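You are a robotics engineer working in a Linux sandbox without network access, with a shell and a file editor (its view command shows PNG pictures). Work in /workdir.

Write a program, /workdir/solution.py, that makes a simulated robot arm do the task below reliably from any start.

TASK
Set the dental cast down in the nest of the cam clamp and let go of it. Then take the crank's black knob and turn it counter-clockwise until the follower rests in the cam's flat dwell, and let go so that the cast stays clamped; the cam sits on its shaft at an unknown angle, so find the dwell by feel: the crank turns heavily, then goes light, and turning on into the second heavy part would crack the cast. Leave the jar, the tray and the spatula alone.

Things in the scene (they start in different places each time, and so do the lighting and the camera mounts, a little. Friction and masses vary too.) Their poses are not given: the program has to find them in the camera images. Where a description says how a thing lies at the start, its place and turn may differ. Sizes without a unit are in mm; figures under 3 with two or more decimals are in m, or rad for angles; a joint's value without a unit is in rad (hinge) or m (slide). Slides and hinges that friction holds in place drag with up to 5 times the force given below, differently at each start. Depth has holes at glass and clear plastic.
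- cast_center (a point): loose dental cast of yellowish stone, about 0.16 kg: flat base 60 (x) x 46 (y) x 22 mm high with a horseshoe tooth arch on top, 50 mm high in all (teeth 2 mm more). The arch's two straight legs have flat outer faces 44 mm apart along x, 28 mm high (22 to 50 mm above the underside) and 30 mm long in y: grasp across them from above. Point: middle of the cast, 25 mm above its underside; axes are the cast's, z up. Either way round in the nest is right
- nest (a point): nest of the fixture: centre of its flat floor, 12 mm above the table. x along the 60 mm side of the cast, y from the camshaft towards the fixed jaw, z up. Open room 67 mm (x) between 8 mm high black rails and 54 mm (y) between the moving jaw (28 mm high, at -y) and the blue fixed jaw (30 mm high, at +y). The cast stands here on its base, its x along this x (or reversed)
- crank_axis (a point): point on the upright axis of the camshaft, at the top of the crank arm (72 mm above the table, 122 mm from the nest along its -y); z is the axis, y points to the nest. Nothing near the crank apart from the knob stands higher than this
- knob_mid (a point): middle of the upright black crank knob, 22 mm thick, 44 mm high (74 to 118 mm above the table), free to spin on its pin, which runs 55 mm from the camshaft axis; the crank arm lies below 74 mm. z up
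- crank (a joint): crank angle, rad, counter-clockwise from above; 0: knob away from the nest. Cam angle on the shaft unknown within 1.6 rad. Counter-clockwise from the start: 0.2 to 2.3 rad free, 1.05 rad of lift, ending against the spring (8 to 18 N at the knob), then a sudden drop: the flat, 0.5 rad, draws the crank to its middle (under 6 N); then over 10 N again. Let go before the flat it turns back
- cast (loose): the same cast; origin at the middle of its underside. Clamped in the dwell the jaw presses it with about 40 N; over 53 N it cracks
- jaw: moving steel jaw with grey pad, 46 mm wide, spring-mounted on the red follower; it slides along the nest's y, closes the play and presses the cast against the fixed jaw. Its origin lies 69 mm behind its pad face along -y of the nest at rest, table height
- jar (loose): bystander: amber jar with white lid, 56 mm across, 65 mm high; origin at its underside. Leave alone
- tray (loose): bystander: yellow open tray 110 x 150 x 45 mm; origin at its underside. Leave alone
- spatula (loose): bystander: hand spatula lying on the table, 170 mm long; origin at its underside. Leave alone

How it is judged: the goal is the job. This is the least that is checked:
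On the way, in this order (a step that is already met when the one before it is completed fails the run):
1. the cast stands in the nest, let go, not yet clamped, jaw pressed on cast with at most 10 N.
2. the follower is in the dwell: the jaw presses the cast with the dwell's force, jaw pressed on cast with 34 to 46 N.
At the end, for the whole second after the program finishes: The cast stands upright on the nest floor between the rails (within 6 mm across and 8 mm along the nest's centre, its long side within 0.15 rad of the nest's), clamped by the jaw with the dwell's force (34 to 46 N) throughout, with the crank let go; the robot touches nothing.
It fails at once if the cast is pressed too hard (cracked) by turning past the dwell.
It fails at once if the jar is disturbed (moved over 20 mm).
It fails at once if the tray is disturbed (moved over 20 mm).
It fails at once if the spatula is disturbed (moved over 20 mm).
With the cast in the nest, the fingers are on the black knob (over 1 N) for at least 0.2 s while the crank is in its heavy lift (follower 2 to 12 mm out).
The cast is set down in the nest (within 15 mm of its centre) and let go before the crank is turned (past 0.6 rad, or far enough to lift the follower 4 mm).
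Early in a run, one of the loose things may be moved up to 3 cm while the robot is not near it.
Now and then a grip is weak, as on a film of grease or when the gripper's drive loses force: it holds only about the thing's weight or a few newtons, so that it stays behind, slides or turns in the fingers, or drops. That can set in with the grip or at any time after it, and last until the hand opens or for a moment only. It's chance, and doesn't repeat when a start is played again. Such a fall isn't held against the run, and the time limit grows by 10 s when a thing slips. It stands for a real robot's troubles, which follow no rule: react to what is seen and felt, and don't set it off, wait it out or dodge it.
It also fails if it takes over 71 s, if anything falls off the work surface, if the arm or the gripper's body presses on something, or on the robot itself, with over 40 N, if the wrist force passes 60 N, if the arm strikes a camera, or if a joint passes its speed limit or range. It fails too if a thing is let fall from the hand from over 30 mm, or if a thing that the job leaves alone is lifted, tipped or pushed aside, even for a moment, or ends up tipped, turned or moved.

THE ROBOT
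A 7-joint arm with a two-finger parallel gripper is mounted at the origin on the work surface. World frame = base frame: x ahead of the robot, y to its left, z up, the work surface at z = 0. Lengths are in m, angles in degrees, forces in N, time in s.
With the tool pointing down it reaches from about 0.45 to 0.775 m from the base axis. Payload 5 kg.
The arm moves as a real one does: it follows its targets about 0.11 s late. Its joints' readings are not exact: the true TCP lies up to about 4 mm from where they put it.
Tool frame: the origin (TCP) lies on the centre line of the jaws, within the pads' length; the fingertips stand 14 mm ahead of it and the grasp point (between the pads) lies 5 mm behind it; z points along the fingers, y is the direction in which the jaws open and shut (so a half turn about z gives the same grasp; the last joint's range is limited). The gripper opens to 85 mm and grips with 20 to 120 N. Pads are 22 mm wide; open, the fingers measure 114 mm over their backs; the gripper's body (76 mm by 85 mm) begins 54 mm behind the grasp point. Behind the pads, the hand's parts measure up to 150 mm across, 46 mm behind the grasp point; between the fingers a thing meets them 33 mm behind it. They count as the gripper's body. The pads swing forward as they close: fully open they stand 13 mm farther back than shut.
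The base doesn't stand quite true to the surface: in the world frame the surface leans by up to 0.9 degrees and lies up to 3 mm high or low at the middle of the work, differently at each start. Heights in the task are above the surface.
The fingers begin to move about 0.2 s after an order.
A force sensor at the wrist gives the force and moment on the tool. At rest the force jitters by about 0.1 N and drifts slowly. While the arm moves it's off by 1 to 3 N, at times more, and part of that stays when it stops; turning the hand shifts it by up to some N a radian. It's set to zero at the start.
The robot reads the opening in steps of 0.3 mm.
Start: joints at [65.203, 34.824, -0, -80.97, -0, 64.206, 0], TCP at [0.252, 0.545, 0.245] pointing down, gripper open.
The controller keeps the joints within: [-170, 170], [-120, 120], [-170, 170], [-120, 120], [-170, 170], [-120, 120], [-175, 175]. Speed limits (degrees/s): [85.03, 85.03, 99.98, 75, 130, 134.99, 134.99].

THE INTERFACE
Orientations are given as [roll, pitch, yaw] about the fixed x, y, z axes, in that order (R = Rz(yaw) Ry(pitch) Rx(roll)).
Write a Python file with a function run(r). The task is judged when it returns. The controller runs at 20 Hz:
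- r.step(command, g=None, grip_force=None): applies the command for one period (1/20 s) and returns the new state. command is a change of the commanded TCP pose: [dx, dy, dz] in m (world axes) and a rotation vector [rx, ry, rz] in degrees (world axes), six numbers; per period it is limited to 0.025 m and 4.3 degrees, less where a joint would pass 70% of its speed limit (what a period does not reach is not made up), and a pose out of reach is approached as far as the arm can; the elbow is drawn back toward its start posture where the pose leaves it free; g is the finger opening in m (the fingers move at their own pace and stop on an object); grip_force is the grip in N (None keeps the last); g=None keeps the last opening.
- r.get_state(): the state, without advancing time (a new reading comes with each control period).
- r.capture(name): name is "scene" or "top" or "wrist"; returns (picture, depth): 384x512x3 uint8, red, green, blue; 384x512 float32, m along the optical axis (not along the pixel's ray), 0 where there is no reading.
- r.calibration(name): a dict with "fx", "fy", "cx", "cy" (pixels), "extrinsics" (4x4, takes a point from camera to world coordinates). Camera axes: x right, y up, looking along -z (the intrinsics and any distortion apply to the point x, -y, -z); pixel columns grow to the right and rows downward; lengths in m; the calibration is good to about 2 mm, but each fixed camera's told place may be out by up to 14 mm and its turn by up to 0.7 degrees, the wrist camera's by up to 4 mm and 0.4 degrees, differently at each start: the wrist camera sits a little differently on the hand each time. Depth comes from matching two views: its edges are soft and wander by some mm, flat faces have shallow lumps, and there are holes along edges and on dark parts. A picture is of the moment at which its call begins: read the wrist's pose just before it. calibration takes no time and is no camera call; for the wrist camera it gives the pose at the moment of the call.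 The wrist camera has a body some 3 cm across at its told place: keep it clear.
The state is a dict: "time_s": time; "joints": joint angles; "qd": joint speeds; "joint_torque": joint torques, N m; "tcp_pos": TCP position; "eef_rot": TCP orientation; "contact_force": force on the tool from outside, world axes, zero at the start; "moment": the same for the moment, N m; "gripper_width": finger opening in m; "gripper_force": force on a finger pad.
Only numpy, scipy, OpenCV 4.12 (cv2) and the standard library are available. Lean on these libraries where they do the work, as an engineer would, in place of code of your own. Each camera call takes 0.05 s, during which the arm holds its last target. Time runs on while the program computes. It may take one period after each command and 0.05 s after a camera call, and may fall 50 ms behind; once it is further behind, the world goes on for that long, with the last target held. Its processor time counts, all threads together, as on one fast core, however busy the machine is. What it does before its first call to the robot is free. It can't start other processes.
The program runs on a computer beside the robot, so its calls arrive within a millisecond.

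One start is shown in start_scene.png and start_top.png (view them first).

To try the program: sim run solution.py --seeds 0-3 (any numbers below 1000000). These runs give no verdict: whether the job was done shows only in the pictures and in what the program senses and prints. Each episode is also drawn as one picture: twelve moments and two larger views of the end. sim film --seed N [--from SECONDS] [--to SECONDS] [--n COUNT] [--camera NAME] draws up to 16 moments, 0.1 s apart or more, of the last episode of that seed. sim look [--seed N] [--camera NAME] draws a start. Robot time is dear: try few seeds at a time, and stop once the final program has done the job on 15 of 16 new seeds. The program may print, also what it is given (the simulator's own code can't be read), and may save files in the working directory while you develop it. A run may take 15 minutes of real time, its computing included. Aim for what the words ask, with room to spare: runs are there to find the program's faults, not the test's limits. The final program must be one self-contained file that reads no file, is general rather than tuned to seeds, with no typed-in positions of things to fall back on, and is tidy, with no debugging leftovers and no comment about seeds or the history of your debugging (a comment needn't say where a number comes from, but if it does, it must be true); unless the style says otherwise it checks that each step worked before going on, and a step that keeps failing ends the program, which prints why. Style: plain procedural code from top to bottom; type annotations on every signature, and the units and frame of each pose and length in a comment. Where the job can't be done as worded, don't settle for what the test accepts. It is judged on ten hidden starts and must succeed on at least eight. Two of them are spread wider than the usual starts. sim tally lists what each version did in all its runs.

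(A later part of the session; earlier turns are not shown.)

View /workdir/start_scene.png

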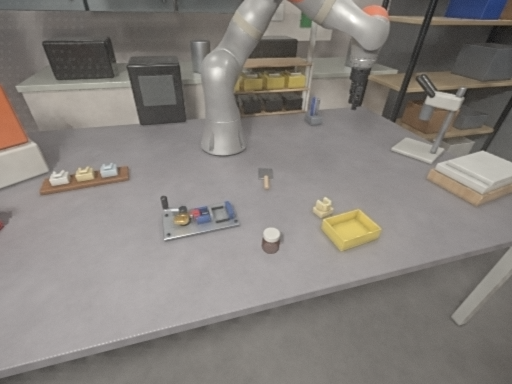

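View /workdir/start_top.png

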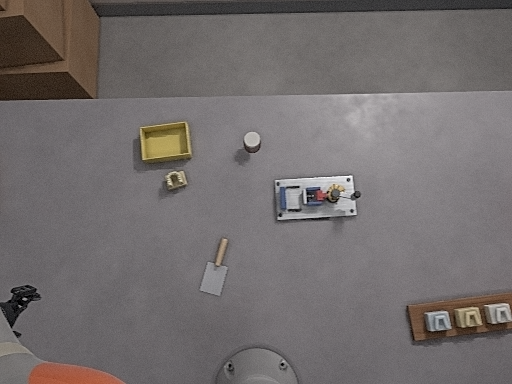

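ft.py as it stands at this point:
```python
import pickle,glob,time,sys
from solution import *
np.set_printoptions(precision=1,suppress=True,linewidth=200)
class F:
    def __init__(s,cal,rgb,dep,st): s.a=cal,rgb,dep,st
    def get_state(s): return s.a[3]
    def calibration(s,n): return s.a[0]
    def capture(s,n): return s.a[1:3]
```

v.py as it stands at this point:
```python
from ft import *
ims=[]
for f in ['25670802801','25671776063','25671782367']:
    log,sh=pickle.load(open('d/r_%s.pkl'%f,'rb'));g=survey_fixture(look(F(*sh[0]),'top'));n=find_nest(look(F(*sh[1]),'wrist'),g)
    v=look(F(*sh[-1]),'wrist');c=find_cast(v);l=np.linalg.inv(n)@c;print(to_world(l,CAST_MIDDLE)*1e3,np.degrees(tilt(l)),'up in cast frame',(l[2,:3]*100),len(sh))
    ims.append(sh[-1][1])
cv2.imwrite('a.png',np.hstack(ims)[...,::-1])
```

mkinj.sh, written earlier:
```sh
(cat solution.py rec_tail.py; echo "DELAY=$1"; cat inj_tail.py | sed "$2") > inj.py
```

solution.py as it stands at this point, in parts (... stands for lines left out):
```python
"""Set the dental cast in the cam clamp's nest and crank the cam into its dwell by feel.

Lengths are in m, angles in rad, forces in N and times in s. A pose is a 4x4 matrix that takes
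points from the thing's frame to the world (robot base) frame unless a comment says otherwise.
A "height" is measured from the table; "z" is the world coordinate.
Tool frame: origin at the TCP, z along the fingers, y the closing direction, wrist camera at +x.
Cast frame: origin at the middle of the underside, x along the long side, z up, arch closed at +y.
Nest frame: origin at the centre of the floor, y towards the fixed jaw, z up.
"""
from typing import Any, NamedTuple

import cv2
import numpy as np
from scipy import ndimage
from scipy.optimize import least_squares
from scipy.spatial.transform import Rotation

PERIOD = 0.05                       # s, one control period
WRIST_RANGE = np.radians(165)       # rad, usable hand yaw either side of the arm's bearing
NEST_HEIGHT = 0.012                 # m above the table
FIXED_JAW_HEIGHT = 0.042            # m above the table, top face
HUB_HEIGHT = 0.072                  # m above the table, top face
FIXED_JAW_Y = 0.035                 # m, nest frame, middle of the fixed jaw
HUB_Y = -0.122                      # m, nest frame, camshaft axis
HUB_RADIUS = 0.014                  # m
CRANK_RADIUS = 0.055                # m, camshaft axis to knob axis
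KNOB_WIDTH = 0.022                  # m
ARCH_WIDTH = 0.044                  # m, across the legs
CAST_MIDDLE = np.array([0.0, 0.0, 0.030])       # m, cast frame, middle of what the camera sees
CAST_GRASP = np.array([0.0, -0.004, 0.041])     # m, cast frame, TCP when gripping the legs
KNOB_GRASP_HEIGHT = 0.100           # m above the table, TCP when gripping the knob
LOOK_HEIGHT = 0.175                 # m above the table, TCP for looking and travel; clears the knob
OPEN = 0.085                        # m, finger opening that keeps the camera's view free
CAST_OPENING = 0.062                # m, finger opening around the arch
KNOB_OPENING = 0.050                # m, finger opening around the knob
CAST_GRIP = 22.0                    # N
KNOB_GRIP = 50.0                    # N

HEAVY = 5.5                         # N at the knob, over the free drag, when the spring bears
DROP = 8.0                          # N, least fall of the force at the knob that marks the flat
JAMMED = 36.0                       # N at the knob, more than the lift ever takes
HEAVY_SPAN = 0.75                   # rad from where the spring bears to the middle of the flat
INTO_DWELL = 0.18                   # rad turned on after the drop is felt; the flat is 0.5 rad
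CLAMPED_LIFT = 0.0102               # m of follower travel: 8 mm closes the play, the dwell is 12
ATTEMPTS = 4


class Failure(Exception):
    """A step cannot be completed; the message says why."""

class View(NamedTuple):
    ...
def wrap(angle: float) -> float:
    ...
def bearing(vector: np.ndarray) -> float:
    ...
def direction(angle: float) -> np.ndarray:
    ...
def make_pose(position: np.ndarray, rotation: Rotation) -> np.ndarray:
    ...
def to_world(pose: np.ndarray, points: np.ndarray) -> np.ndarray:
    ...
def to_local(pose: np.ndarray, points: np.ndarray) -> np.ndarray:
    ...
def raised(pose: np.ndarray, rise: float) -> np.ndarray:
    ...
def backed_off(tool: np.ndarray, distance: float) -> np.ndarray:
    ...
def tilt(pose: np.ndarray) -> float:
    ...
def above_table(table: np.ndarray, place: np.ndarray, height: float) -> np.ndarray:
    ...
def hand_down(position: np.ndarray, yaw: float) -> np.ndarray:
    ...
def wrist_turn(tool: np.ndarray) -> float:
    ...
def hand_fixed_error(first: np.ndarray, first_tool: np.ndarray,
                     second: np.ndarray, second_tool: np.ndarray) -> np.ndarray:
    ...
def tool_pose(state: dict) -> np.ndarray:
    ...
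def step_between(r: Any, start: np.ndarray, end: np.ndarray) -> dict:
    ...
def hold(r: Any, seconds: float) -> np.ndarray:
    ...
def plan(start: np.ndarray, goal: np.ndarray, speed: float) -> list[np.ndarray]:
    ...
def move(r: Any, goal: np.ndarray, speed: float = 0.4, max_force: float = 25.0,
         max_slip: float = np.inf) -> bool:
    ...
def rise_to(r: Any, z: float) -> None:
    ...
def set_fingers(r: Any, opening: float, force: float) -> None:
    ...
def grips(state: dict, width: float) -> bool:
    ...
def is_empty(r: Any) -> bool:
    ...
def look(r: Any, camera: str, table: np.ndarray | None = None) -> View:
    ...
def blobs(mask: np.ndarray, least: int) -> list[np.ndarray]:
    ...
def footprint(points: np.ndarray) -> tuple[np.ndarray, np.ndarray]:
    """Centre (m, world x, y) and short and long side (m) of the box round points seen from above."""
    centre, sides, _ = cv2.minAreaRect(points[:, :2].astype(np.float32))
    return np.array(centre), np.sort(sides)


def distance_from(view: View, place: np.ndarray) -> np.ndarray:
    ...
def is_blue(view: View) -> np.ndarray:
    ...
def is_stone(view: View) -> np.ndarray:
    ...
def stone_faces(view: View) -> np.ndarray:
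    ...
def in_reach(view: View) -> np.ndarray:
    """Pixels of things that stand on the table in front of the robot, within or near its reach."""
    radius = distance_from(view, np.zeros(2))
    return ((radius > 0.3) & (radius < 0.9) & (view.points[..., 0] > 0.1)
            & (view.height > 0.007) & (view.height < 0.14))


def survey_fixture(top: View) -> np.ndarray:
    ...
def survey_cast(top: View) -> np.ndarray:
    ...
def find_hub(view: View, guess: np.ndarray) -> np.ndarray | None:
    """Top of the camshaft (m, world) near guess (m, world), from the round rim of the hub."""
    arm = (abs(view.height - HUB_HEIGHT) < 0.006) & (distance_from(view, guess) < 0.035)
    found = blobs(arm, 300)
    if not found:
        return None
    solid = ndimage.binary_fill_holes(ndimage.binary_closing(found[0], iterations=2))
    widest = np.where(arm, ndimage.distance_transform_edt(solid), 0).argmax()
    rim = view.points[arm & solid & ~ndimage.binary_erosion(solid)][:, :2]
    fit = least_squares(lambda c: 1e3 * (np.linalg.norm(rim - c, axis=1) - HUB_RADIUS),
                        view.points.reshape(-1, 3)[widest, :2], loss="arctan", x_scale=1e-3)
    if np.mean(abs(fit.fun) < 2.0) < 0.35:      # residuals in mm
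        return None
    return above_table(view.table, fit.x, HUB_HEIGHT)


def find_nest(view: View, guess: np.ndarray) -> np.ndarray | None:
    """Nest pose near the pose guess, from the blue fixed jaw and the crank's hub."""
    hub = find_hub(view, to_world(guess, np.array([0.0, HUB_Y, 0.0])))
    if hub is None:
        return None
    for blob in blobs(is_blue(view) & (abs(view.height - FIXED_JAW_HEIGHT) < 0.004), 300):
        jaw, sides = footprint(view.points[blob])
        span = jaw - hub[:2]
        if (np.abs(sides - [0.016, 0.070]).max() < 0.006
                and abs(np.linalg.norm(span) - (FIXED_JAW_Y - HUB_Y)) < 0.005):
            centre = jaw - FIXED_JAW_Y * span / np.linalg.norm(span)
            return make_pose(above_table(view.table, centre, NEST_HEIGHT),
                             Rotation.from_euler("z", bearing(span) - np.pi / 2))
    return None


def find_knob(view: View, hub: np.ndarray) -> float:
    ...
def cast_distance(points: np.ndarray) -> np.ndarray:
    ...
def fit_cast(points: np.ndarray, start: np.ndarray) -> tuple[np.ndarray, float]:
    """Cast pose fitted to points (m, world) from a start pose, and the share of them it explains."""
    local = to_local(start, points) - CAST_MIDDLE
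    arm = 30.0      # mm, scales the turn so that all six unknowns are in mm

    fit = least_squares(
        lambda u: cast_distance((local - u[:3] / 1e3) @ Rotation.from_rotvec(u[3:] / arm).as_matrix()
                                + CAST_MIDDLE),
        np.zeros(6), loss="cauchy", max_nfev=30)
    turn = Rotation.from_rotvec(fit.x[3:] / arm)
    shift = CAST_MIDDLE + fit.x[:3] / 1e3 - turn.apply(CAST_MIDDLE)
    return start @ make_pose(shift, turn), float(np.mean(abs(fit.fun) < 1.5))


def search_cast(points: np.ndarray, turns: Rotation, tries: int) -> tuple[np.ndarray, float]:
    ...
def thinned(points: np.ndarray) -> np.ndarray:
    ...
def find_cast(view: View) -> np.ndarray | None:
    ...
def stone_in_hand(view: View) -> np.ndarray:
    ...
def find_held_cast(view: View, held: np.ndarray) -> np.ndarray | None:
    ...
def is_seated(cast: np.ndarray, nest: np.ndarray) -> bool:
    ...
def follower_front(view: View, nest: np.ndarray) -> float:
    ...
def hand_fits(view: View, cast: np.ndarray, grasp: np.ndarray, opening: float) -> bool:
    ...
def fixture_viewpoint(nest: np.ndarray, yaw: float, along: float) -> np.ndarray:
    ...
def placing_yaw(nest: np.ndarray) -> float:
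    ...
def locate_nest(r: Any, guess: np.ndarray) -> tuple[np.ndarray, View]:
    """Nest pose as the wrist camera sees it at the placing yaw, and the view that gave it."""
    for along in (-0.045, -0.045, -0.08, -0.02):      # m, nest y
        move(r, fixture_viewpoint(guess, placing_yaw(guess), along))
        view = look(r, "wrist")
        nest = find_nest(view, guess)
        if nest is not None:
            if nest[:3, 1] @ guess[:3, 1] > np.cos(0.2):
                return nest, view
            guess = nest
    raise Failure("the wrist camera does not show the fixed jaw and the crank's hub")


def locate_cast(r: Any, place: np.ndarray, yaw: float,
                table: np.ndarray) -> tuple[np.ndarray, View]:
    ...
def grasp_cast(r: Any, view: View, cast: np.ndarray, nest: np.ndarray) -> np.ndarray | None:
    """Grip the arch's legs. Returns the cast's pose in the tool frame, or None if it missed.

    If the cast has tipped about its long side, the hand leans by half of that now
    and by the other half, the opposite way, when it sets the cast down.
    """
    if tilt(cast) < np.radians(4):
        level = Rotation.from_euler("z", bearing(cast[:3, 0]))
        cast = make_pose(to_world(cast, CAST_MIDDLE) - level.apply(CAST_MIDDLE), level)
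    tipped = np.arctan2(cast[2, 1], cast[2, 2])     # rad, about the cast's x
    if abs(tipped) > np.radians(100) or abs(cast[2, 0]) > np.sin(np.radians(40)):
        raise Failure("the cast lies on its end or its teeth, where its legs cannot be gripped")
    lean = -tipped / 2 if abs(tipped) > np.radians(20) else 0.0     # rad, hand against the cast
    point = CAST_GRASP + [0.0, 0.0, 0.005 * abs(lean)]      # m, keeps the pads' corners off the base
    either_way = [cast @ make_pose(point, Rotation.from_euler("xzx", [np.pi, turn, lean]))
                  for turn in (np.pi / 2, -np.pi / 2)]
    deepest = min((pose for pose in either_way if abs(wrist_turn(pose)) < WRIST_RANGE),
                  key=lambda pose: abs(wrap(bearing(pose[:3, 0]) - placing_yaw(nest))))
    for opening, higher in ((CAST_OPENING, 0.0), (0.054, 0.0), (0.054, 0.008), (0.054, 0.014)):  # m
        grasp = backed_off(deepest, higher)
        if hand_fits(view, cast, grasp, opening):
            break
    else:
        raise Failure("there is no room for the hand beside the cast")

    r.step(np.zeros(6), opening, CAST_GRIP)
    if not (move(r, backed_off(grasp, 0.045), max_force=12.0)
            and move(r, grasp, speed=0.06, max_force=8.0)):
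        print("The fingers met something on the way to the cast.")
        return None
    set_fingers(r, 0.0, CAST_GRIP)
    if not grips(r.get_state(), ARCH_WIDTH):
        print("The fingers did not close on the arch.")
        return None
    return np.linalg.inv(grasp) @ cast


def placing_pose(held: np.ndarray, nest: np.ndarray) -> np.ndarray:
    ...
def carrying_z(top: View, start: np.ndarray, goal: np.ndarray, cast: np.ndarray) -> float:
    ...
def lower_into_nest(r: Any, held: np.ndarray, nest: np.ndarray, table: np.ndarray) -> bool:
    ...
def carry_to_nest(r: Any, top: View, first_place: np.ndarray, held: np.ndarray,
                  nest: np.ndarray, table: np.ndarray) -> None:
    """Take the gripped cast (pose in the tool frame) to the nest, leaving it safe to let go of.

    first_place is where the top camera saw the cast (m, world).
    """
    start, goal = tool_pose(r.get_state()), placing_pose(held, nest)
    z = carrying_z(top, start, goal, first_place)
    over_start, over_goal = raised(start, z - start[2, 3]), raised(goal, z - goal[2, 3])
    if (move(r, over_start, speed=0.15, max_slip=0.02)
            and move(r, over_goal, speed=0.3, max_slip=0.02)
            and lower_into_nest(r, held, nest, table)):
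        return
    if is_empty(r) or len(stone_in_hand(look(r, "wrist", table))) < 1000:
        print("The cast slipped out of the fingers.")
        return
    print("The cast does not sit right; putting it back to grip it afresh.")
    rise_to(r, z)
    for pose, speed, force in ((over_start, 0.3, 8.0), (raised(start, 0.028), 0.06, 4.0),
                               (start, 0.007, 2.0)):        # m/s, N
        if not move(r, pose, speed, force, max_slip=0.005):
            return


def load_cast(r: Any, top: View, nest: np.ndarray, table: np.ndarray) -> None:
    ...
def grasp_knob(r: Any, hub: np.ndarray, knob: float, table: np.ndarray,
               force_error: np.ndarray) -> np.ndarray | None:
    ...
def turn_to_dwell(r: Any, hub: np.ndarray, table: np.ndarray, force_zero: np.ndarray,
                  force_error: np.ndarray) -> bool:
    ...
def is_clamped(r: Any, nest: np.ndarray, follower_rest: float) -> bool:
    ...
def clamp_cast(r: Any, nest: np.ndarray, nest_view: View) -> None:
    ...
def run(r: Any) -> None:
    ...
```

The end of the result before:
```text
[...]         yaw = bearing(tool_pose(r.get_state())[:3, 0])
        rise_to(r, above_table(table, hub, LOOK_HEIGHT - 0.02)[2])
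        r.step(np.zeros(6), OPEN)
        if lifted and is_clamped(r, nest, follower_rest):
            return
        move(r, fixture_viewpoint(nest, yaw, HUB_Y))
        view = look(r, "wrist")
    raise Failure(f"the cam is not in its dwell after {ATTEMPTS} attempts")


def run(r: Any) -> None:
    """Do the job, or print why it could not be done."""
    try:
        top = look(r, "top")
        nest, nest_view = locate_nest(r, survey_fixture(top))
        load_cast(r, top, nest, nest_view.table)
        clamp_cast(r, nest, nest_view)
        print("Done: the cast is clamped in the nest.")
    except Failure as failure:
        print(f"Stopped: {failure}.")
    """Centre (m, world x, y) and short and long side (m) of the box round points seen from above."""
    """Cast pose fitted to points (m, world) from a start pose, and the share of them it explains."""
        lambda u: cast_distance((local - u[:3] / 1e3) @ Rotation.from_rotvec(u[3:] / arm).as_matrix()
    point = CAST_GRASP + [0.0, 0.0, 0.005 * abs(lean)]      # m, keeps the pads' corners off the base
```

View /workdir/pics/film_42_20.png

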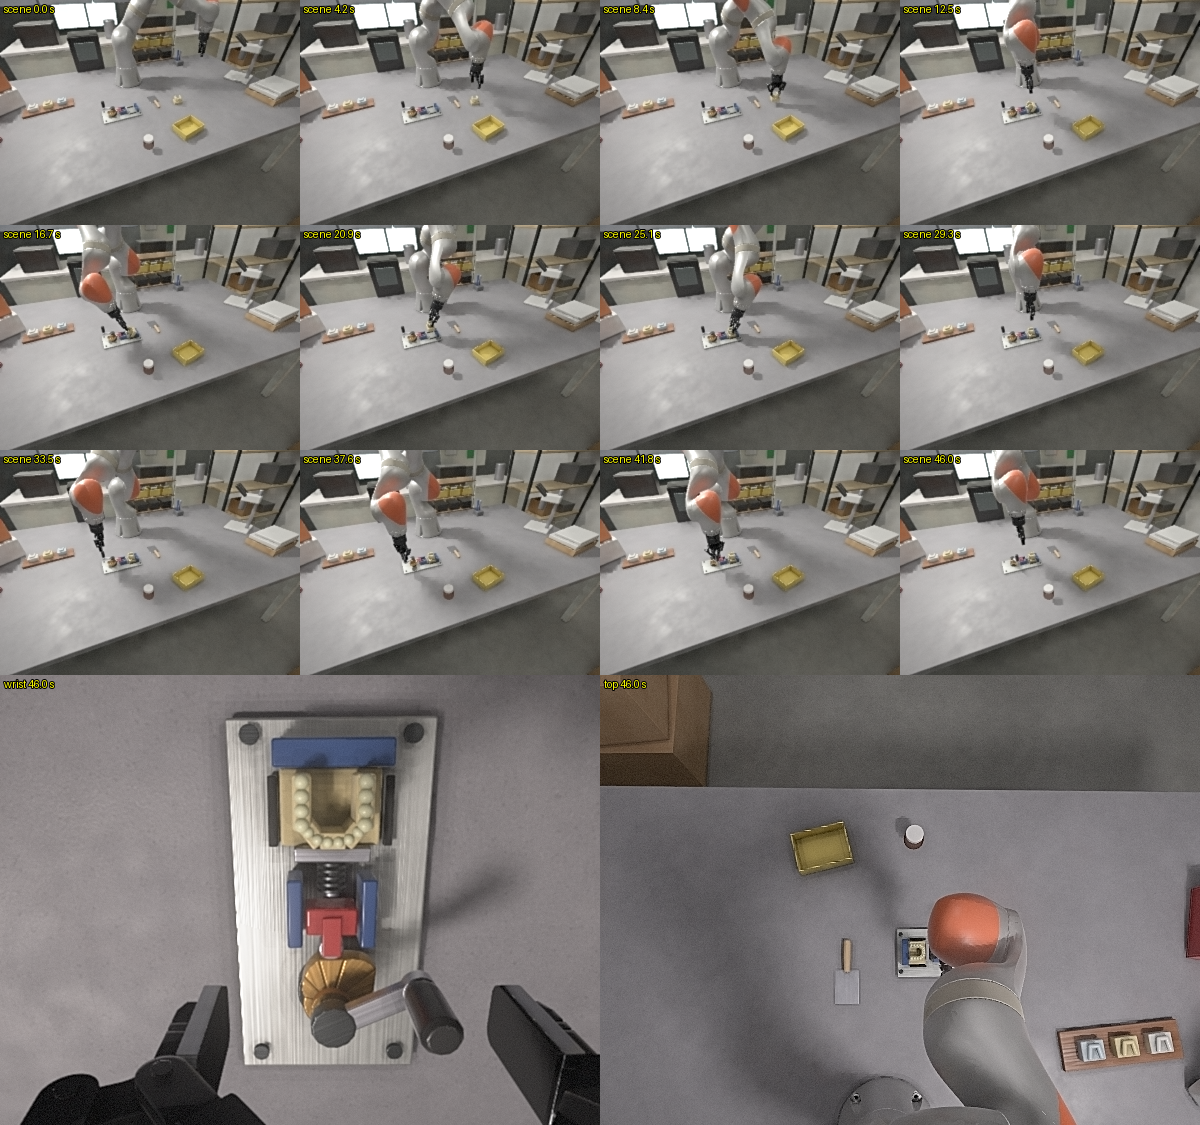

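```bash
cd /workdir; python3 - <<'E'
s=open('solution.py').read()
def rep(a,b):
    global s
    assert s.count(a)==1,a
    s=s.replace(a,b)
rep("m of follower travel: 8 mm closes the play, the dwell is 12","m of follower travel; the play is 8 mm, the dwell about 13")
rep("Centre (m, world x, y) and short and long side (m) of the box round points seen from above.","Centre (m, world x, y) and sorted sides (m) of the box round points seen from above.")
rep("Cast pose fitted to points (m, world) from a start pose, and the share of them it explains.","Cast pose fitted to points (m, world) from a start pose, and the share of them that fit.")
rep('''    arm = 30.0      # mm, scales the turn so that all six unknowns are in mm

    fit = least_squares(
        lambda u: cast_distance((local - u[:3] / 1e3) @ Rotation.from_rotvec(u[3:] / arm).as_matrix()
                                + CAST_MIDDLE),
        np.zeros(6), loss="cauchy", max_nfev=30)
''','''    arm = 30.0      # mm, scales the turn so that all six unknowns are in mm

    def misfits(change: np.ndarray) -> np.ndarray:
        """Distances (mm) after a shift and turn (mm, start frame) about the cast's middle."""
        rotation = Rotation.from_rotvec(change[3:] / arm).as_matrix()
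        return cast_distance((local - change[:3] / 1e3) @ rotation + CAST_MIDDLE)

    fit = least_squares(misfits, np.zeros(6), loss="cauchy", max_nfev=30)
''')
rep("      # m, keeps the pads' corners off the base","      # m, cast frame, clear of the base")
rep('''    local = to_local(start, points) - CAST_MIDDLE
''','''    local = to_local(start, points) - CAST_MIDDLE       # m, start frame
''')
rep("    radius = distance_from(view, np.zeros(2))\n","    radius = distance_from(view, np.zeros(2))       # m from the base axis\n")
rep('''    z = carrying_z(top, start, goal, first_place)
''','''    z = carrying_z(top, start, goal, first_place)       # m, world
''')
rep('''Nest frame: origin at the centre of the floor, y towards the fixed jaw, z up.
''','''Nest frame: origin at the centre of the floor, y towards the fixed jaw, z up.
Throughout, "cast", "nest" and "tool" are world poses, "held" is the cast's pose in the tool
frame, "hub" is the top of the camshaft (m, world) and "table" is the plane described in View.
''')
open('solution.py','w').write(s)
E
awk 'length>100' solution.py; sim run solution.py --seeds 1000-1007 | grep -v -e drawn -e printed
```

```text
seed 1000: ran (34.21 s, 0.21 s of it while the program computed)
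  peaks (forces smoothed over 0.04 s; joint_speed as a share of its limit): {'wrist_N': 21.53, 'joint_speed': 0.52}
    The cast stands in the nest.
    The crank went light after 2.68 rad, from 20 N to 2 N.
    With the crank let go, the follower stands 13.2 mm out.
    Done: the cast is clamped in the nest.
seed 1001: ran (35.05 s, 0.15 s of it while the program computed)
  peaks (forces smoothed over 0.04 s; joint_speed as a share of its limit): {'wrist_N': 24.94, 'joint_speed': 0.52}
    The cast stands in the nest.
    The crank went light after 1.72 rad, from 23 N to -2 N.
    With the crank let go, the follower stands 13.2 mm out.
    Done: the cast is clamped in the nest.
seed 1002: ran (34.82 s, 0.32 s of it while the program computed)
  peaks (forces smoothed over 0.04 s; joint_speed as a share of its limit): {'wrist_N': 21.56, 'joint_speed': 0.51}
    The cast stands in the nest.
    The crank went light after 2.09 rad, from 20 N to -4 N.
    With the crank let go, the follower stands 12.4 mm out.
    Done: the cast is clamped in the nest.
seed 1003: ran (34.53 s, 0.23 s of it while the program computed)
  peaks (forces smoothed over 0.04 s; joint_speed as a share of its limit): {'wrist_N': 21.49, 'joint_speed': 0.51}
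    The cast stands in the nest.
    The crank went light after 1.77 rad, from 20 N to 2 N.
    With the crank let go, the follower stands 12.9 mm out.
    Done: the cast is clamped in the nest.
seed 1004: ran (34.35 s, 0.15 s of it while the program computed)
  peaks (forces smoothed over 0.04 s; joint_speed as a share of its limit): {'wrist_N': 22.78, 'joint_speed': 0.51}
    The cast stands in the nest.
    The crank went light after 2.21 rad, from 20 N to 2 N.
    With the crank let go, the follower stands 13.1 mm out.
    Done: the cast is clamped in the nest.
seed 1005: ran (5.6 s)
  peaks (forces smoothed over 0.04 s; joint_speed as a share of its limit): {'wrist_N': 3.84, 'joint_speed': 0.42}
    Stopped: the wrist camera does not show the fixed jaw and the crank's hub.
seed 1006: ran (34.82 s, 0.17 s of it while the program computed)
  peaks (forces smoothed over 0.04 s; joint_speed as a share of its limit): {'wrist_N': 23.77, 'joint_speed': 0.52}
    The cast stands in the nest.
    The crank went light after 2.02 rad, from 22 N to 7 N.
    With the crank let go, the follower stands 12.6 mm out.
    Done: the cast is clamped in the nest.
seed 1007: ran (33.37 s, 0.07 s of it while the program computed)
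  peaks (forces smoothed over 0.04 s; joint_speed as a share of its limit): {'wrist_N': 24.31, 'joint_speed': 0.51}
    The cast stands in the nest.
    The crank went light after 2.07 rad, from 22 N to 5 N.
    With the crank let go, the follower stands 13.1 mm out.
    Done: the cast is clamped in the nest.
8 run
```

```bash
cd /workdir; cat solution.py rec_tail.py > dev.py; sim run dev.py --seeds 1005 | grep -e pkl -e Stop; cat > v.py <<'E'
from ft import *
import os
f=max(glob.glob('d/r_*'),key=os.path.getmtime);print(f)
log,sh=pickle.load(open(f,'rb'));g=survey_fixture(look(F(*sh[0]),'top'));print(g)
ims=[]
for k in sh[1:]:
    v=look(F(*k),'wrist');h=find_hub(v,to_world(g,np.array([0,HUB_Y,0])));print(None if h is None else h*1e3,v.table*1e3)
    top=abs(v.height-FIXED_JAW_HEIGHT)<.004
    for b in blobs(is_blue(v)&top,100): print('  ',b.sum(),[x*1e3 for x in footprint(v.points[b])],np.median(v.hsv[b],0))
    m=k[1].copy();m[top]=(255,0,255);m[top&is_blue(v)]=(0,255,0);m[abs(v.height-.072)<.006]=(255,255,0);ims.append(np.vstack([k[1],m]))
cv2.imwrite('a.png',np.hstack([np.vstack([sh[0][1]]*2)]+ims[:3])[...,::-1])
E
python3 v.py
```

View /workdir/a.png

```text
    d/r_26287232268.pkl
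    Stopped: the wrist camera does not show the fixed jaw and the crank's hub.
d/r_26287232268.pkl
[[ 1.  -0.1  0.   0.4]
 [ 0.1  1.   0.   0.1]
 [ 0.   0.   1.   0. ]
 [ 0.   0.   0.   1. ]]
None [-3.8 11.1  1.3]
   2917 [array([438.6, 141.5]), array([15.2, 68.8])] [111.  91. 134.]
   755 [array([468.8,  48.9]), array([ 9.9, 43.3])] [111. 100. 125.]
   694 [array([423.4,  45. ]), array([ 8.5, 43.6])] [110. 105. 126.]
None [-3.6 11.1  1.3]
   2930 [array([438.7, 141.4]), array([15.1, 69.1])] [111.  92. 134.]
   764 [array([469.2,  47.9]), array([ 9.5, 44.8])] [111. 100. 125.]
   702 [array([423. ,  44.7]), array([ 9.2, 44.6])] [111. 105. 125.]
None [-3.9 11.   1.5]
   869 [array([469.1,  47.9]), array([10.3, 43.6])] [111.  98. 127.]
   787 [array([423. ,  44.4]), array([ 9.2, 43.8])] [110. 107. 128.]
None [-3.8 11.6  1.3]
   2615 [array([438.8, 141. ]), array([15.7, 69.1])] [111.  96. 135.]
   666 [array([468.7,  48.4]), array([ 9.7, 44.6])] [111.  98. 125.]
   657 [array([423.8,  44.6]), array([ 8.7, 44.6])] [111. 105. 125.]
```

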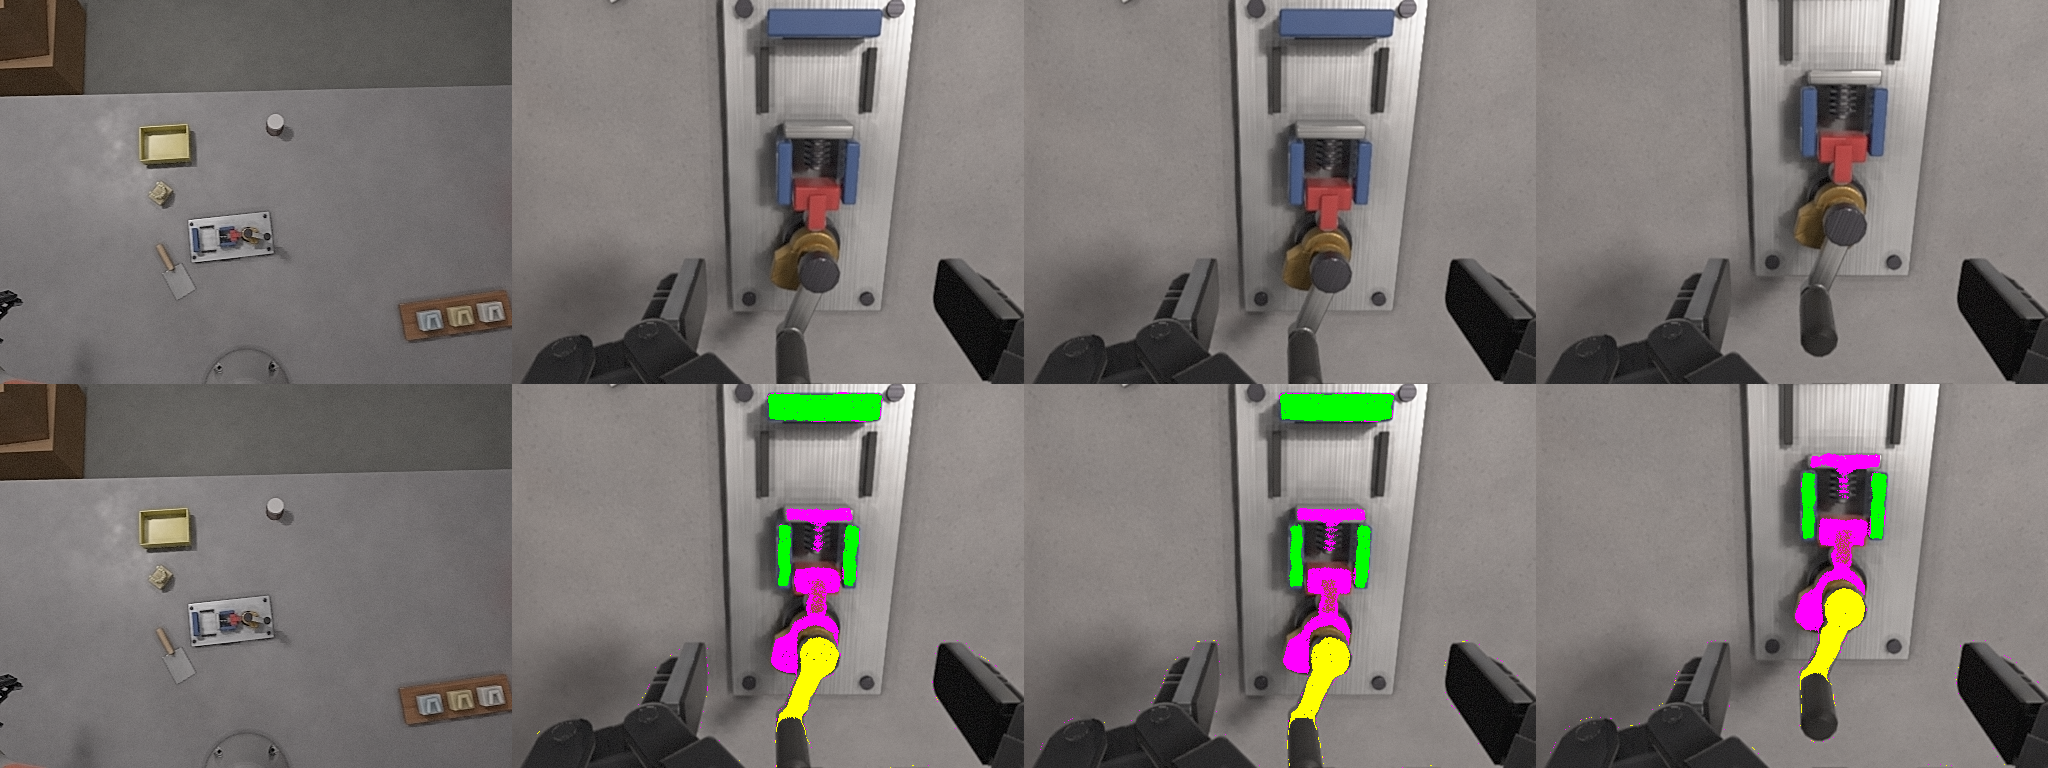

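```bash
cd /workdir; cat > v.py <<'E'
from ft import *
src=open('solution.py').read().replace("    if np.mean(abs(fit.fun) < 2.0) < 0.35","    print('   hub',(fit.x-guess[:2])*1e3,len(rim),np.mean(abs(fit.fun)<2).round(2),np.median(fit.fun).round(1),fit.nfev,(fit.x-view.points.reshape(-1,3)[widest,:2])*1e3)\n    if np.mean(abs(fit.fun) < 2.0) < 0.35")
exec(src)
for f in sorted(glob.glob('d/r_2[56]*'))[-14:]:
    log,sh=pickle.load(open(f,'rb'));g=survey_fixture(look(F(*sh[0]),'top'));print(f)
    for k in (sh[1],sh[-2]): find_hub(look(F(*k),'wrist'),to_world(g,np.array([0,HUB_Y,0])))
print(np.linalg.inv(tool_pose(sh[1][3]))@sh[1][0]['extrinsics']*1000)
log,sh=pickle.load(open('d/r_25108573818.pkl','rb'));print(np.linalg.inv(tool_pose(sh[1][3]))@sh[1][0]['extrinsics']*1000)
E
python3 v.py
```

```text
d/r_25593565899.pkl
   hub [-9.4 -0.2] 135 0.64 0.4 20 [-0.7 -2.8]
   hub [-15.6  -0.2] 146 0.58 0.1 10 [-1.5  2.4]
d/r_25593832080.pkl
   hub [-1.  -5.5] 144 0.51 0.3 11 [-1.8 -3. ]
   hub [-0.8 -0.6] 169 0.47 0.1 11 [-1.   2.3]
d/r_25593846813.pkl
   hub [20.9 -3.9] 162 0.51 0.5 25 [-1. -3.]
   hub [19.4 -9.4] 167 0.44 0.7 38 [-2.1 -0.1]
d/r_25593914591.pkl
   hub [-11.  -10.7] 115 0.7 0.1 17 [-0.9 -3.3]
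   hub [-6.6 -9. ] 142 0.61 -0.0 15 [-0.7  2. ]
d/r_25670802801.pkl
   hub [ 3.3 19.6] 205 0.39 6.9 21 [ 0.5 -2.9]
d/r_25670815181.pkl
   hub [-1.5 -8.6] 123 0.58 0.0 25 [ 0.1 -3.4]
   hub [-4.7 -9. ] 151 0.51 0.2 21 [-1.7  1.2]
d/r_25671776063.pkl
   hub [ 6.3 10.8] 181 0.43 2.3 10 [ 0.2 -2.7]
d/r_25671782367.pkl
   hub [10.8 15.7] 202 0.4 6.2 12 [ 0.6 -2.3]
d/r_25824237938.pkl
   hub [ 5.7 -5.5] 142 0.6 0.3 8 [ 0.3 -2.9]
   hub [ 12.9 -10.9] 152 0.53 0.1 11 [1.  0.8]
d/r_25992884650.pkl
   hub [10.7 15.7] 200 0.45 4.1 14 [ 0.5 -2.3]
   hub [ 8.9 19.7] 232 0.41 6.8 23 [-1.2  1.4]
d/r_25992898890.pkl
   hub [ 6.9 10.6] 190 0.47 3.0 14 [ 0.2 -2.5]
   hub [ 4.1 13.8] 203 0.41 1.8 17 [-1.3  2.2]
d/r_25993021278.pkl
   hub [ 2.3 19.5] 206 0.41 6.3 11 [-0.4 -3. ]
   hub [ 2.6 20.3] 215 0.49 1.9 13 [-0.4  0.8]
d/r_25994303476.pkl
   hub [9.4 6.3] 181 0.44 0.9 12 [ 1.3 -2.6]
   hub [13.3  9.3] 198 0.4 2.8 11 [-1.8  1.9]
d/r_26287232268.pkl
   hub [10.8 18.4] 198 0.33 4.9 16 [-0.7 -2.1]
   hub [10.9 18.5] 225 0.32 6.8 20 [-0.2 -3. ]
[[  -0.   950.   312.1   79.7]
 [1000.    -0.     0.1  -19.2]
 [   0.1  312.1 -950.  -127.7]
 [   0.     0.     0.  1000. ]]
[[  -0.1  950.   312.1   79.7]
 [1000.     0.1    0.1  -19.2]
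 [   0.   312.1 -950.  -127.7]
 [   0.     0.     0.  1000. ]]
```

```bash
cd /workdir; python3 - <<'E'
s=open('solution.py').read()
def rep(a,b):
    global s
    assert s.count(a)==1,a
    s=s.replace(a,b)
i=s.index("    widest = np.where");j=s.index("        return None\n    return above_table(view.table, fit.x")
s=s[:i]+'''    widest = np.where(arm, ndimage.distance_transform_edt(solid), 0).argmax()
    middle = view.points.reshape(-1, 3)[widest, :2]     # m, world x, y
    outline = arm & solid & ~ndimage.binary_erosion(solid)
    rim = view.points[outline & (distance_from(view, middle) < HUB_RADIUS + 0.006)][:, :2]
    if len(rim) < 40:
        return None
    fit = least_squares(lambda c: 1e3 * (np.linalg.norm(rim - c, axis=1) - HUB_RADIUS),
                        middle, loss="arctan", x_scale=1e-3)
    if np.mean(abs(fit.fun) < 2.0) < 0.45:      # residuals in mm
'''+s[j:]
rep("(distance_from(view, guess) < 0.035)","(distance_from(view, guess) < 0.055)")
rep('''        if (np.abs(sides - [0.016, 0.070]).max() < 0.006
''','''        whole = blob[2:-2, 2:-2].sum() == blob.sum()
        if (whole and np.abs(sides - [0.016, 0.070]).max() < 0.006
''')
rep("(-0.045, -0.045, -0.08, -0.02)","(-0.038, -0.015, -0.065, -0.038)")
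open('solution.py','w').write(s)
E
cat > v.py <<'E'
from ft import *
src=open('solution.py').read().replace("    if np.mean(abs(fit.fun) < 2.0) < 0.45","    SH.append(np.mean(abs(fit.fun)<2))\n    if np.mean(abs(fit.fun) < 2.0) < 0.45")
SH=[];exec(src);bad=0;n=0;sp=[];js=[]
for f in sorted(glob.glob('d/r_2[56]*')):
    log,sh=pickle.load(open(f,'rb'));g=survey_fixture(look(F(*sh[0]),'top'))
    v=look(F(*sh[1]),'wrist');N=find_nest(v,g)
    if N is None: print('no nest',f);continue
    H=to_world(N,np.array([0,HUB_Y,0]));js.append(to_local(g,N[:3,3])[:2]*1e3)
    for k in sh[1:]:
        if k[3]['tcp_pos'][2]>.165 and np.linalg.norm(k[3]['tcp_pos'][:2]-H[:2])<.09:
            v=look(F(*k),'wrist');hs=[find_hub(v,H+d) for d in ([0,0,0],[.025,.02,0],[-.025,-.02,0])];n+=1
            if any(h is None for h in hs): bad+=1
            else: sp.append(np.ptp(hs,axis=0).max()*1e3)
print(n,bad,np.percentile(SH,[0,5,50])*100,max(sp),np.min(js,0),np.max(js,0))
E
python3 v.py; sim run solution.py --seeds 1005 | grep -v -e drawn -e printed
```

```text
86 0 [57.9 67.5 82.1] 0.034514278425490375 [-14.7 -14.9] [17.6 22.6]
seed 1005: ran (36.03 s, 0.17 s of it while the program computed)
  peaks (forces smoothed over 0.04 s; joint_speed as a share of its limit): {'wrist_N': 20.68, 'joint_speed': 0.49}
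    The cast stands in the nest.
    The crank went light after 3.08 rad, from 20 N to -2 N.
    With the crank let go, the follower stands 13.3 mm out.
    Done: the cast is clamped in the nest.
1 run
```

```bash
cd /workdir; sim run solution.py --seeds 2000-2007 > f1.txt; grep -v -e drawn -e printed f1.txt | sed 's/(forces smoothed.*limit)//'
```

```text
seed 2000: ran (34.26 s, 0.21 s of it while the program computed)
  peaks : {'wrist_N': 20.81, 'joint_speed': 0.52}
    The cast stands in the nest.
    The crank went light after 2.75 rad, from 19 N to -1 N.
    With the crank let go, the follower stands 13.2 mm out.
    Done: the cast is clamped in the nest.
seed 2001: ran (35.28 s, 0.17 s of it while the program computed)
  peaks : {'wrist_N': 23.03, 'joint_speed': 0.53}
    The cast stands in the nest.
    The crank went light after 1.84 rad, from 21 N to 4 N.
    With the crank let go, the follower stands 13.1 mm out.
    Done: the cast is clamped in the nest.
seed 2002: ran (32.57 s, 0.28 s of it while the program computed)
  peaks : {'wrist_N': 25.73, 'joint_speed': 0.52}
    The cast stands in the nest.
    The crank went light after 1.97 rad, from 24 N to 9 N.
    With the crank let go, the follower stands 13.5 mm out.
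    Done: the cast is clamped in the nest.
seed 2003: ran (32.8 s, 0.3 s of it while the program computed)
  peaks : {'wrist_N': 20.53, 'joint_speed': 0.52}
    The cast stands in the nest.
    The crank went light after 1.67 rad, from 18 N to -5 N.
    With the crank let go, the follower stands 12.7 mm out.
    Done: the cast is clamped in the nest.
seed 2004: ran (34.28 s, 0.12 s of it while the program computed)
  peaks : {'wrist_N': 23.0, 'joint_speed': 0.53}
    The cast stands in the nest.
    The crank went light after 2.60 rad, from 22 N to 0 N.
    With the crank let go, the follower stands 12.5 mm out.
    Done: the cast is clamped in the nest.
seed 2005: ran (33.78 s, 0.18 s of it while the program computed)
  peaks : {'wrist_N': 22.38, 'joint_speed': 0.52}
    The cast stands in the nest.
    The crank went light after 2.27 rad, from 22 N to -7 N.
    With the crank let go, the follower stands 13.0 mm out.
    Done: the cast is clamped in the nest.
seed 2006: ran (33.93 s, 0.18 s of it while the program computed)
  peaks : {'wrist_N': 20.91, 'joint_speed': 0.52}
    The cast stands in the nest.
    The crank went light after 2.14 rad, from 20 N to -3 N.
    With the crank let go, the follower stands 12.9 mm out.
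    Done: the cast is clamped in the nest.
seed 2007: ran (41.26 s, 0.41 s of it while the program computed)
  peaks : {'wrist_N': 19.74, 'joint_speed': 0.53}
    The cast slipped out of the fingers.
    The cast stands in the nest.
    The crank went light after 1.87 rad, from 18 N to 5 N.
    With the crank let go, the follower stands 12.5 mm out.
    Done: the cast is clamped in the nest.
8 run
```

```bash
cd /workdir; sim run solution.py --seeds 2008-2015 > f2.txt; grep -v -e drawn -e printed f2.txt | sed 's/(forces smoothed.*limit)//'; sim tally; python3 - <<'E'
import cv2,re,numpy as np
fs=re.findall(r'picture: (\S+)',open('f1.txt').read()+open('f2.txt').read())
ims=[cv2.resize(cv2.imread(f)[675:,100:520],(378,405)) for f in fs]
cv2.imwrite('a.png',np.vstack([np.hstack(ims[i:i+4]) for i in range(0,16,4)]))
E
```

View /workdir/a.png

```text
seed 2008: ran (37.62 s, 0.27 s of it while the program computed)
  peaks : {'wrist_N': 20.26, 'joint_speed': 0.53}
    The cast stands in the nest.
    The crank went light after 3.06 rad, from 18 N to 6 N.
    With the crank let go, the follower stands 13.0 mm out.
    Done: the cast is clamped in the nest.
seed 2009: ran (34.29 s, 0.24 s of it while the program computed)
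  peaks : {'wrist_N': 18.99, 'joint_speed': 0.5}
    The cast stands in the nest.
    The crank went light after 2.36 rad, from 18 N to -2 N.
    With the crank let go, the follower stands 13.4 mm out.
    Done: the cast is clamped in the nest.
seed 2010: ran (36.38 s, 0.23 s of it while the program computed)
  peaks : {'wrist_N': 23.36, 'joint_speed': 0.5}
    The cast stands in the nest.
    The crank went light after 2.09 rad, from 23 N to 6 N.
    With the crank let go, the follower stands 12.7 mm out.
    Done: the cast is clamped in the nest.
seed 2011: ran (35.53 s, 0.23 s of it while the program computed)
  peaks : {'wrist_N': 24.84, 'joint_speed': 0.53}
    The cast stands in the nest.
    The crank went light after 3.02 rad, from 22 N to 5 N.
    With the crank let go, the follower stands 13.2 mm out.
    Done: the cast is clamped in the nest.
seed 2012: ran (35.71 s, 0.16 s of it while the program computed)
  peaks : {'wrist_N': 21.61, 'joint_speed': 0.51}
    The cast stands in the nest.
    The crank went light after 2.29 rad, from 19 N to 0 N.
    With the crank let go, the follower stands 12.7 mm out.
    Done: the cast is clamped in the nest.
seed 2013: ran (36.83 s, 0.28 s of it while the program computed)
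  peaks : {'wrist_N': 24.94, 'joint_speed': 0.5}
    The cast stands in the nest.
    The crank went light after 2.76 rad, from 22 N to 4 N.
    With the crank let go, the follower stands 14.0 mm out.
    Done: the cast is clamped in the nest.
seed 2014: ran (32.87 s, 0.07 s of it while the program computed)
  peaks : {'wrist_N': 22.76, 'joint_speed': 0.52}
    The cast stands in the nest.
    The crank went light after 2.07 rad, from 22 N to 4 N.
    With the crank let go, the follower stands 13.0 mm out.
    Done: the cast is clamped in the nest.
seed 2015: ran (33.4 s, 0.2 s of it while the program computed)
  peaks : {'wrist_N': 23.14, 'joint_speed': 0.53}
    The cast stands in the nest.
    The crank went light after 1.96 rad, from 20 N to -1 N.
    With the crank let go, the follower stands 13.5 mm out.
    Done: the cast is clamped in the nest.
8 run
versions 1-2: 9 runs
version 3, solution.py: 2 runs, on seeds 0-1; peak wrist force 45 N, highest fall 0 mm, largest shift of a thing to be left alone 0 mm
version 4, dev.py: 1 runs, on seeds 0; peak wrist force 46 N, highest fall 0 mm, largest shift of a thing to be left alone 0 mm
version 5, dev.py: 3 runs, on seeds 0-2; peak wrist force 24 N, highest fall 0 mm, largest shift of a thing to be left alone 0 mm
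version 6, dev.py: 8 runs, on seeds 3-10; peak wrist force 24 N, highest fall 0 mm, largest shift of a thing to be left alone 0 mm
version 7, inj.py: 6 runs, on seeds 11-16; peak wrist force 63 N, highest fall 38 mm, largest shift of a thing to be left alone 0 mm
version 8, inj.py: 4 runs, on seeds 13,17-19; peak wrist force 23 N, highest fall 20 mm, largest shift of a thing to be left alone 0 mm
version 9, inj.py: 4 runs, on seeds 20-23; peak wrist force 22 N, highest fall 18 mm, largest shift of a thing to be left alone 0 mm
version 10, inj.py: 1 runs, on seeds 24; peak wrist force 24 N, highest fall 0 mm, largest shift of a thing to be left alone 0 mm
version 11, inj.py: 4 runs, on seeds 20,22-23,25; peak wrist force 23 N, highest fall 36 mm, largest shift of a thing to be left alone 0 mm
version 12, solution.py: 8 runs, on seeds 1000-1007; peak wrist force 25 N, highest fall 0 mm, largest shift of a thing to be left alone 0 mm
version 13, dev.py: 1 runs, on seeds 1005; peak wrist force 4 N, highest fall 0 mm, largest shift of a thing to be left alone 0 mm
version 14, solution.py as it stands: 17 runs, on seeds 1005,2000-2015; peak wrist force 26 N, highest fall 0 mm, largest shift of a thing to be left alone 0 mm
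```

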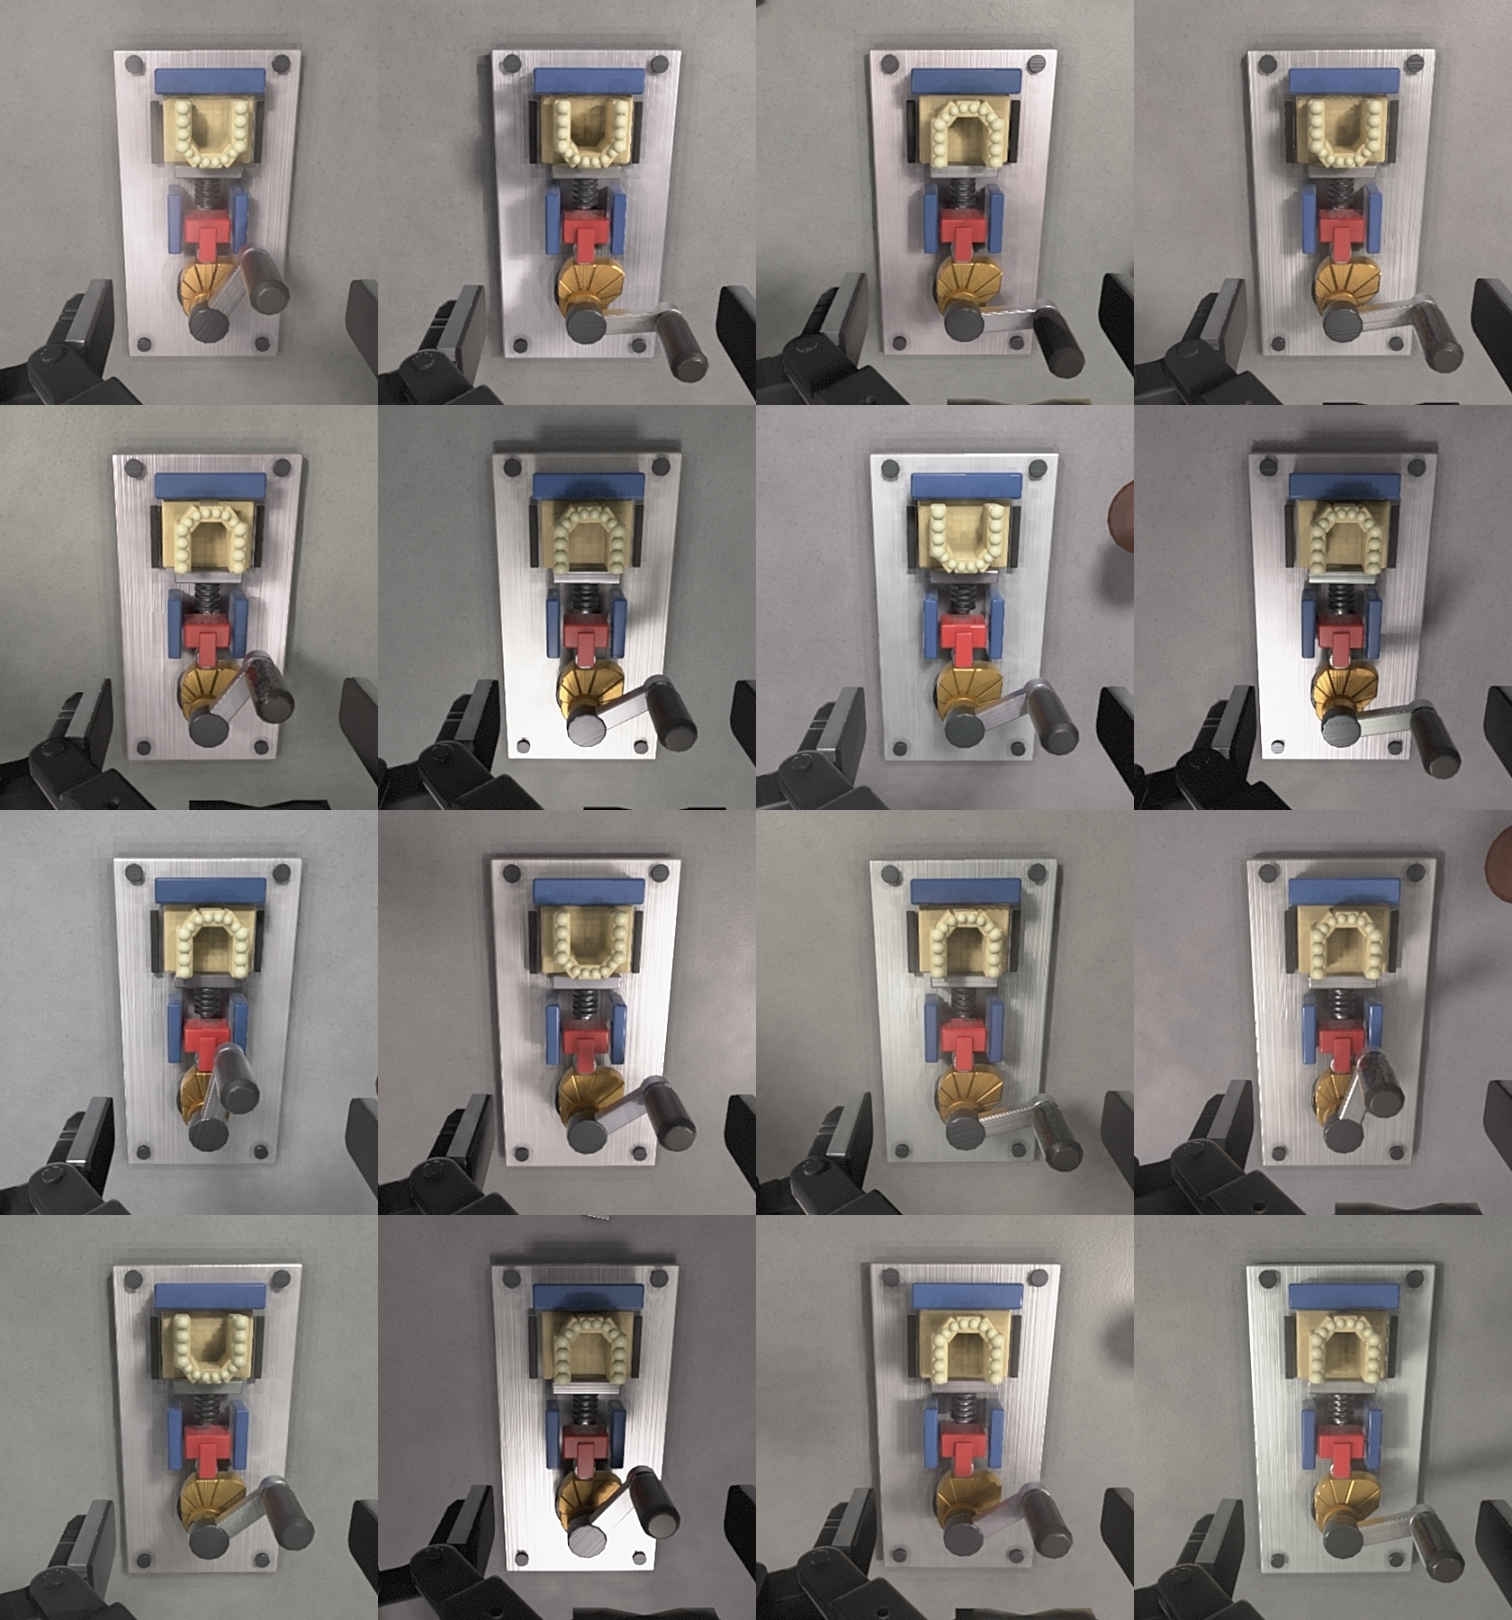

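```bash
cd /workdir; rm -rf d __pycache__ a.png b.png w?.png cap*.py dev.py inj*.py mkinj.sh rec_tail.py v.py ft.py lib.py mg.py pl.py tr.py o.txt f?.txt; ls; grep -n -i -e 'print(' -e seed -e 'open(' solution.py; sim tally | tail -1
```

```text
pics
solution.py
start_scene.png
start_top.png
257:def footprint(points: np.ndarray) -> tuple[np.ndarray, np.ndarray]:
292:    things = [b for b in blobs(in_reach(top), 800) if footprint(top.points[b])[1][0] > 0.11]
310:        centre, sides = footprint(top.points[blob])
348:        jaw, sides = footprint(view.points[blob])
396:    middle = np.append(footprint(points)[0], np.percentile(points[:, 2], 97) - 0.023)
419:            short, long = footprint(points)[1]
556:        print("The fingers met something on the way to the cast.")
560:        print("The fingers did not close on the arch.")
630:        print("The cast slipped out of the fingers.")
632:    print("The cast does not sit right; putting it back to grip it afresh.")
652:            print("The cast stands in the nest.")
672:        print("The fingers met something on the way to the knob.")
677:        print("The fingers did not close on the knob.")
709:            print("The knob slipped in the fingers.")
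712:            print("The crank is jammed.")
722:            print(f"The crank went light after {actual - start:.2f} rad, "
746:    print(f"With the crank let go, the follower stands {1e3 * lift:.1f} mm out.")
793:        print("Done: the cast is clamped in the nest.")
795:        print(f"Stopped: {failure}.")
version 14, solution.py as it stands: 17 runs, on seeds 1005,2000-2015; peak wrist force 26 N, highest fall 0 mm, largest shift of a thing to be left alone 0 mm
```

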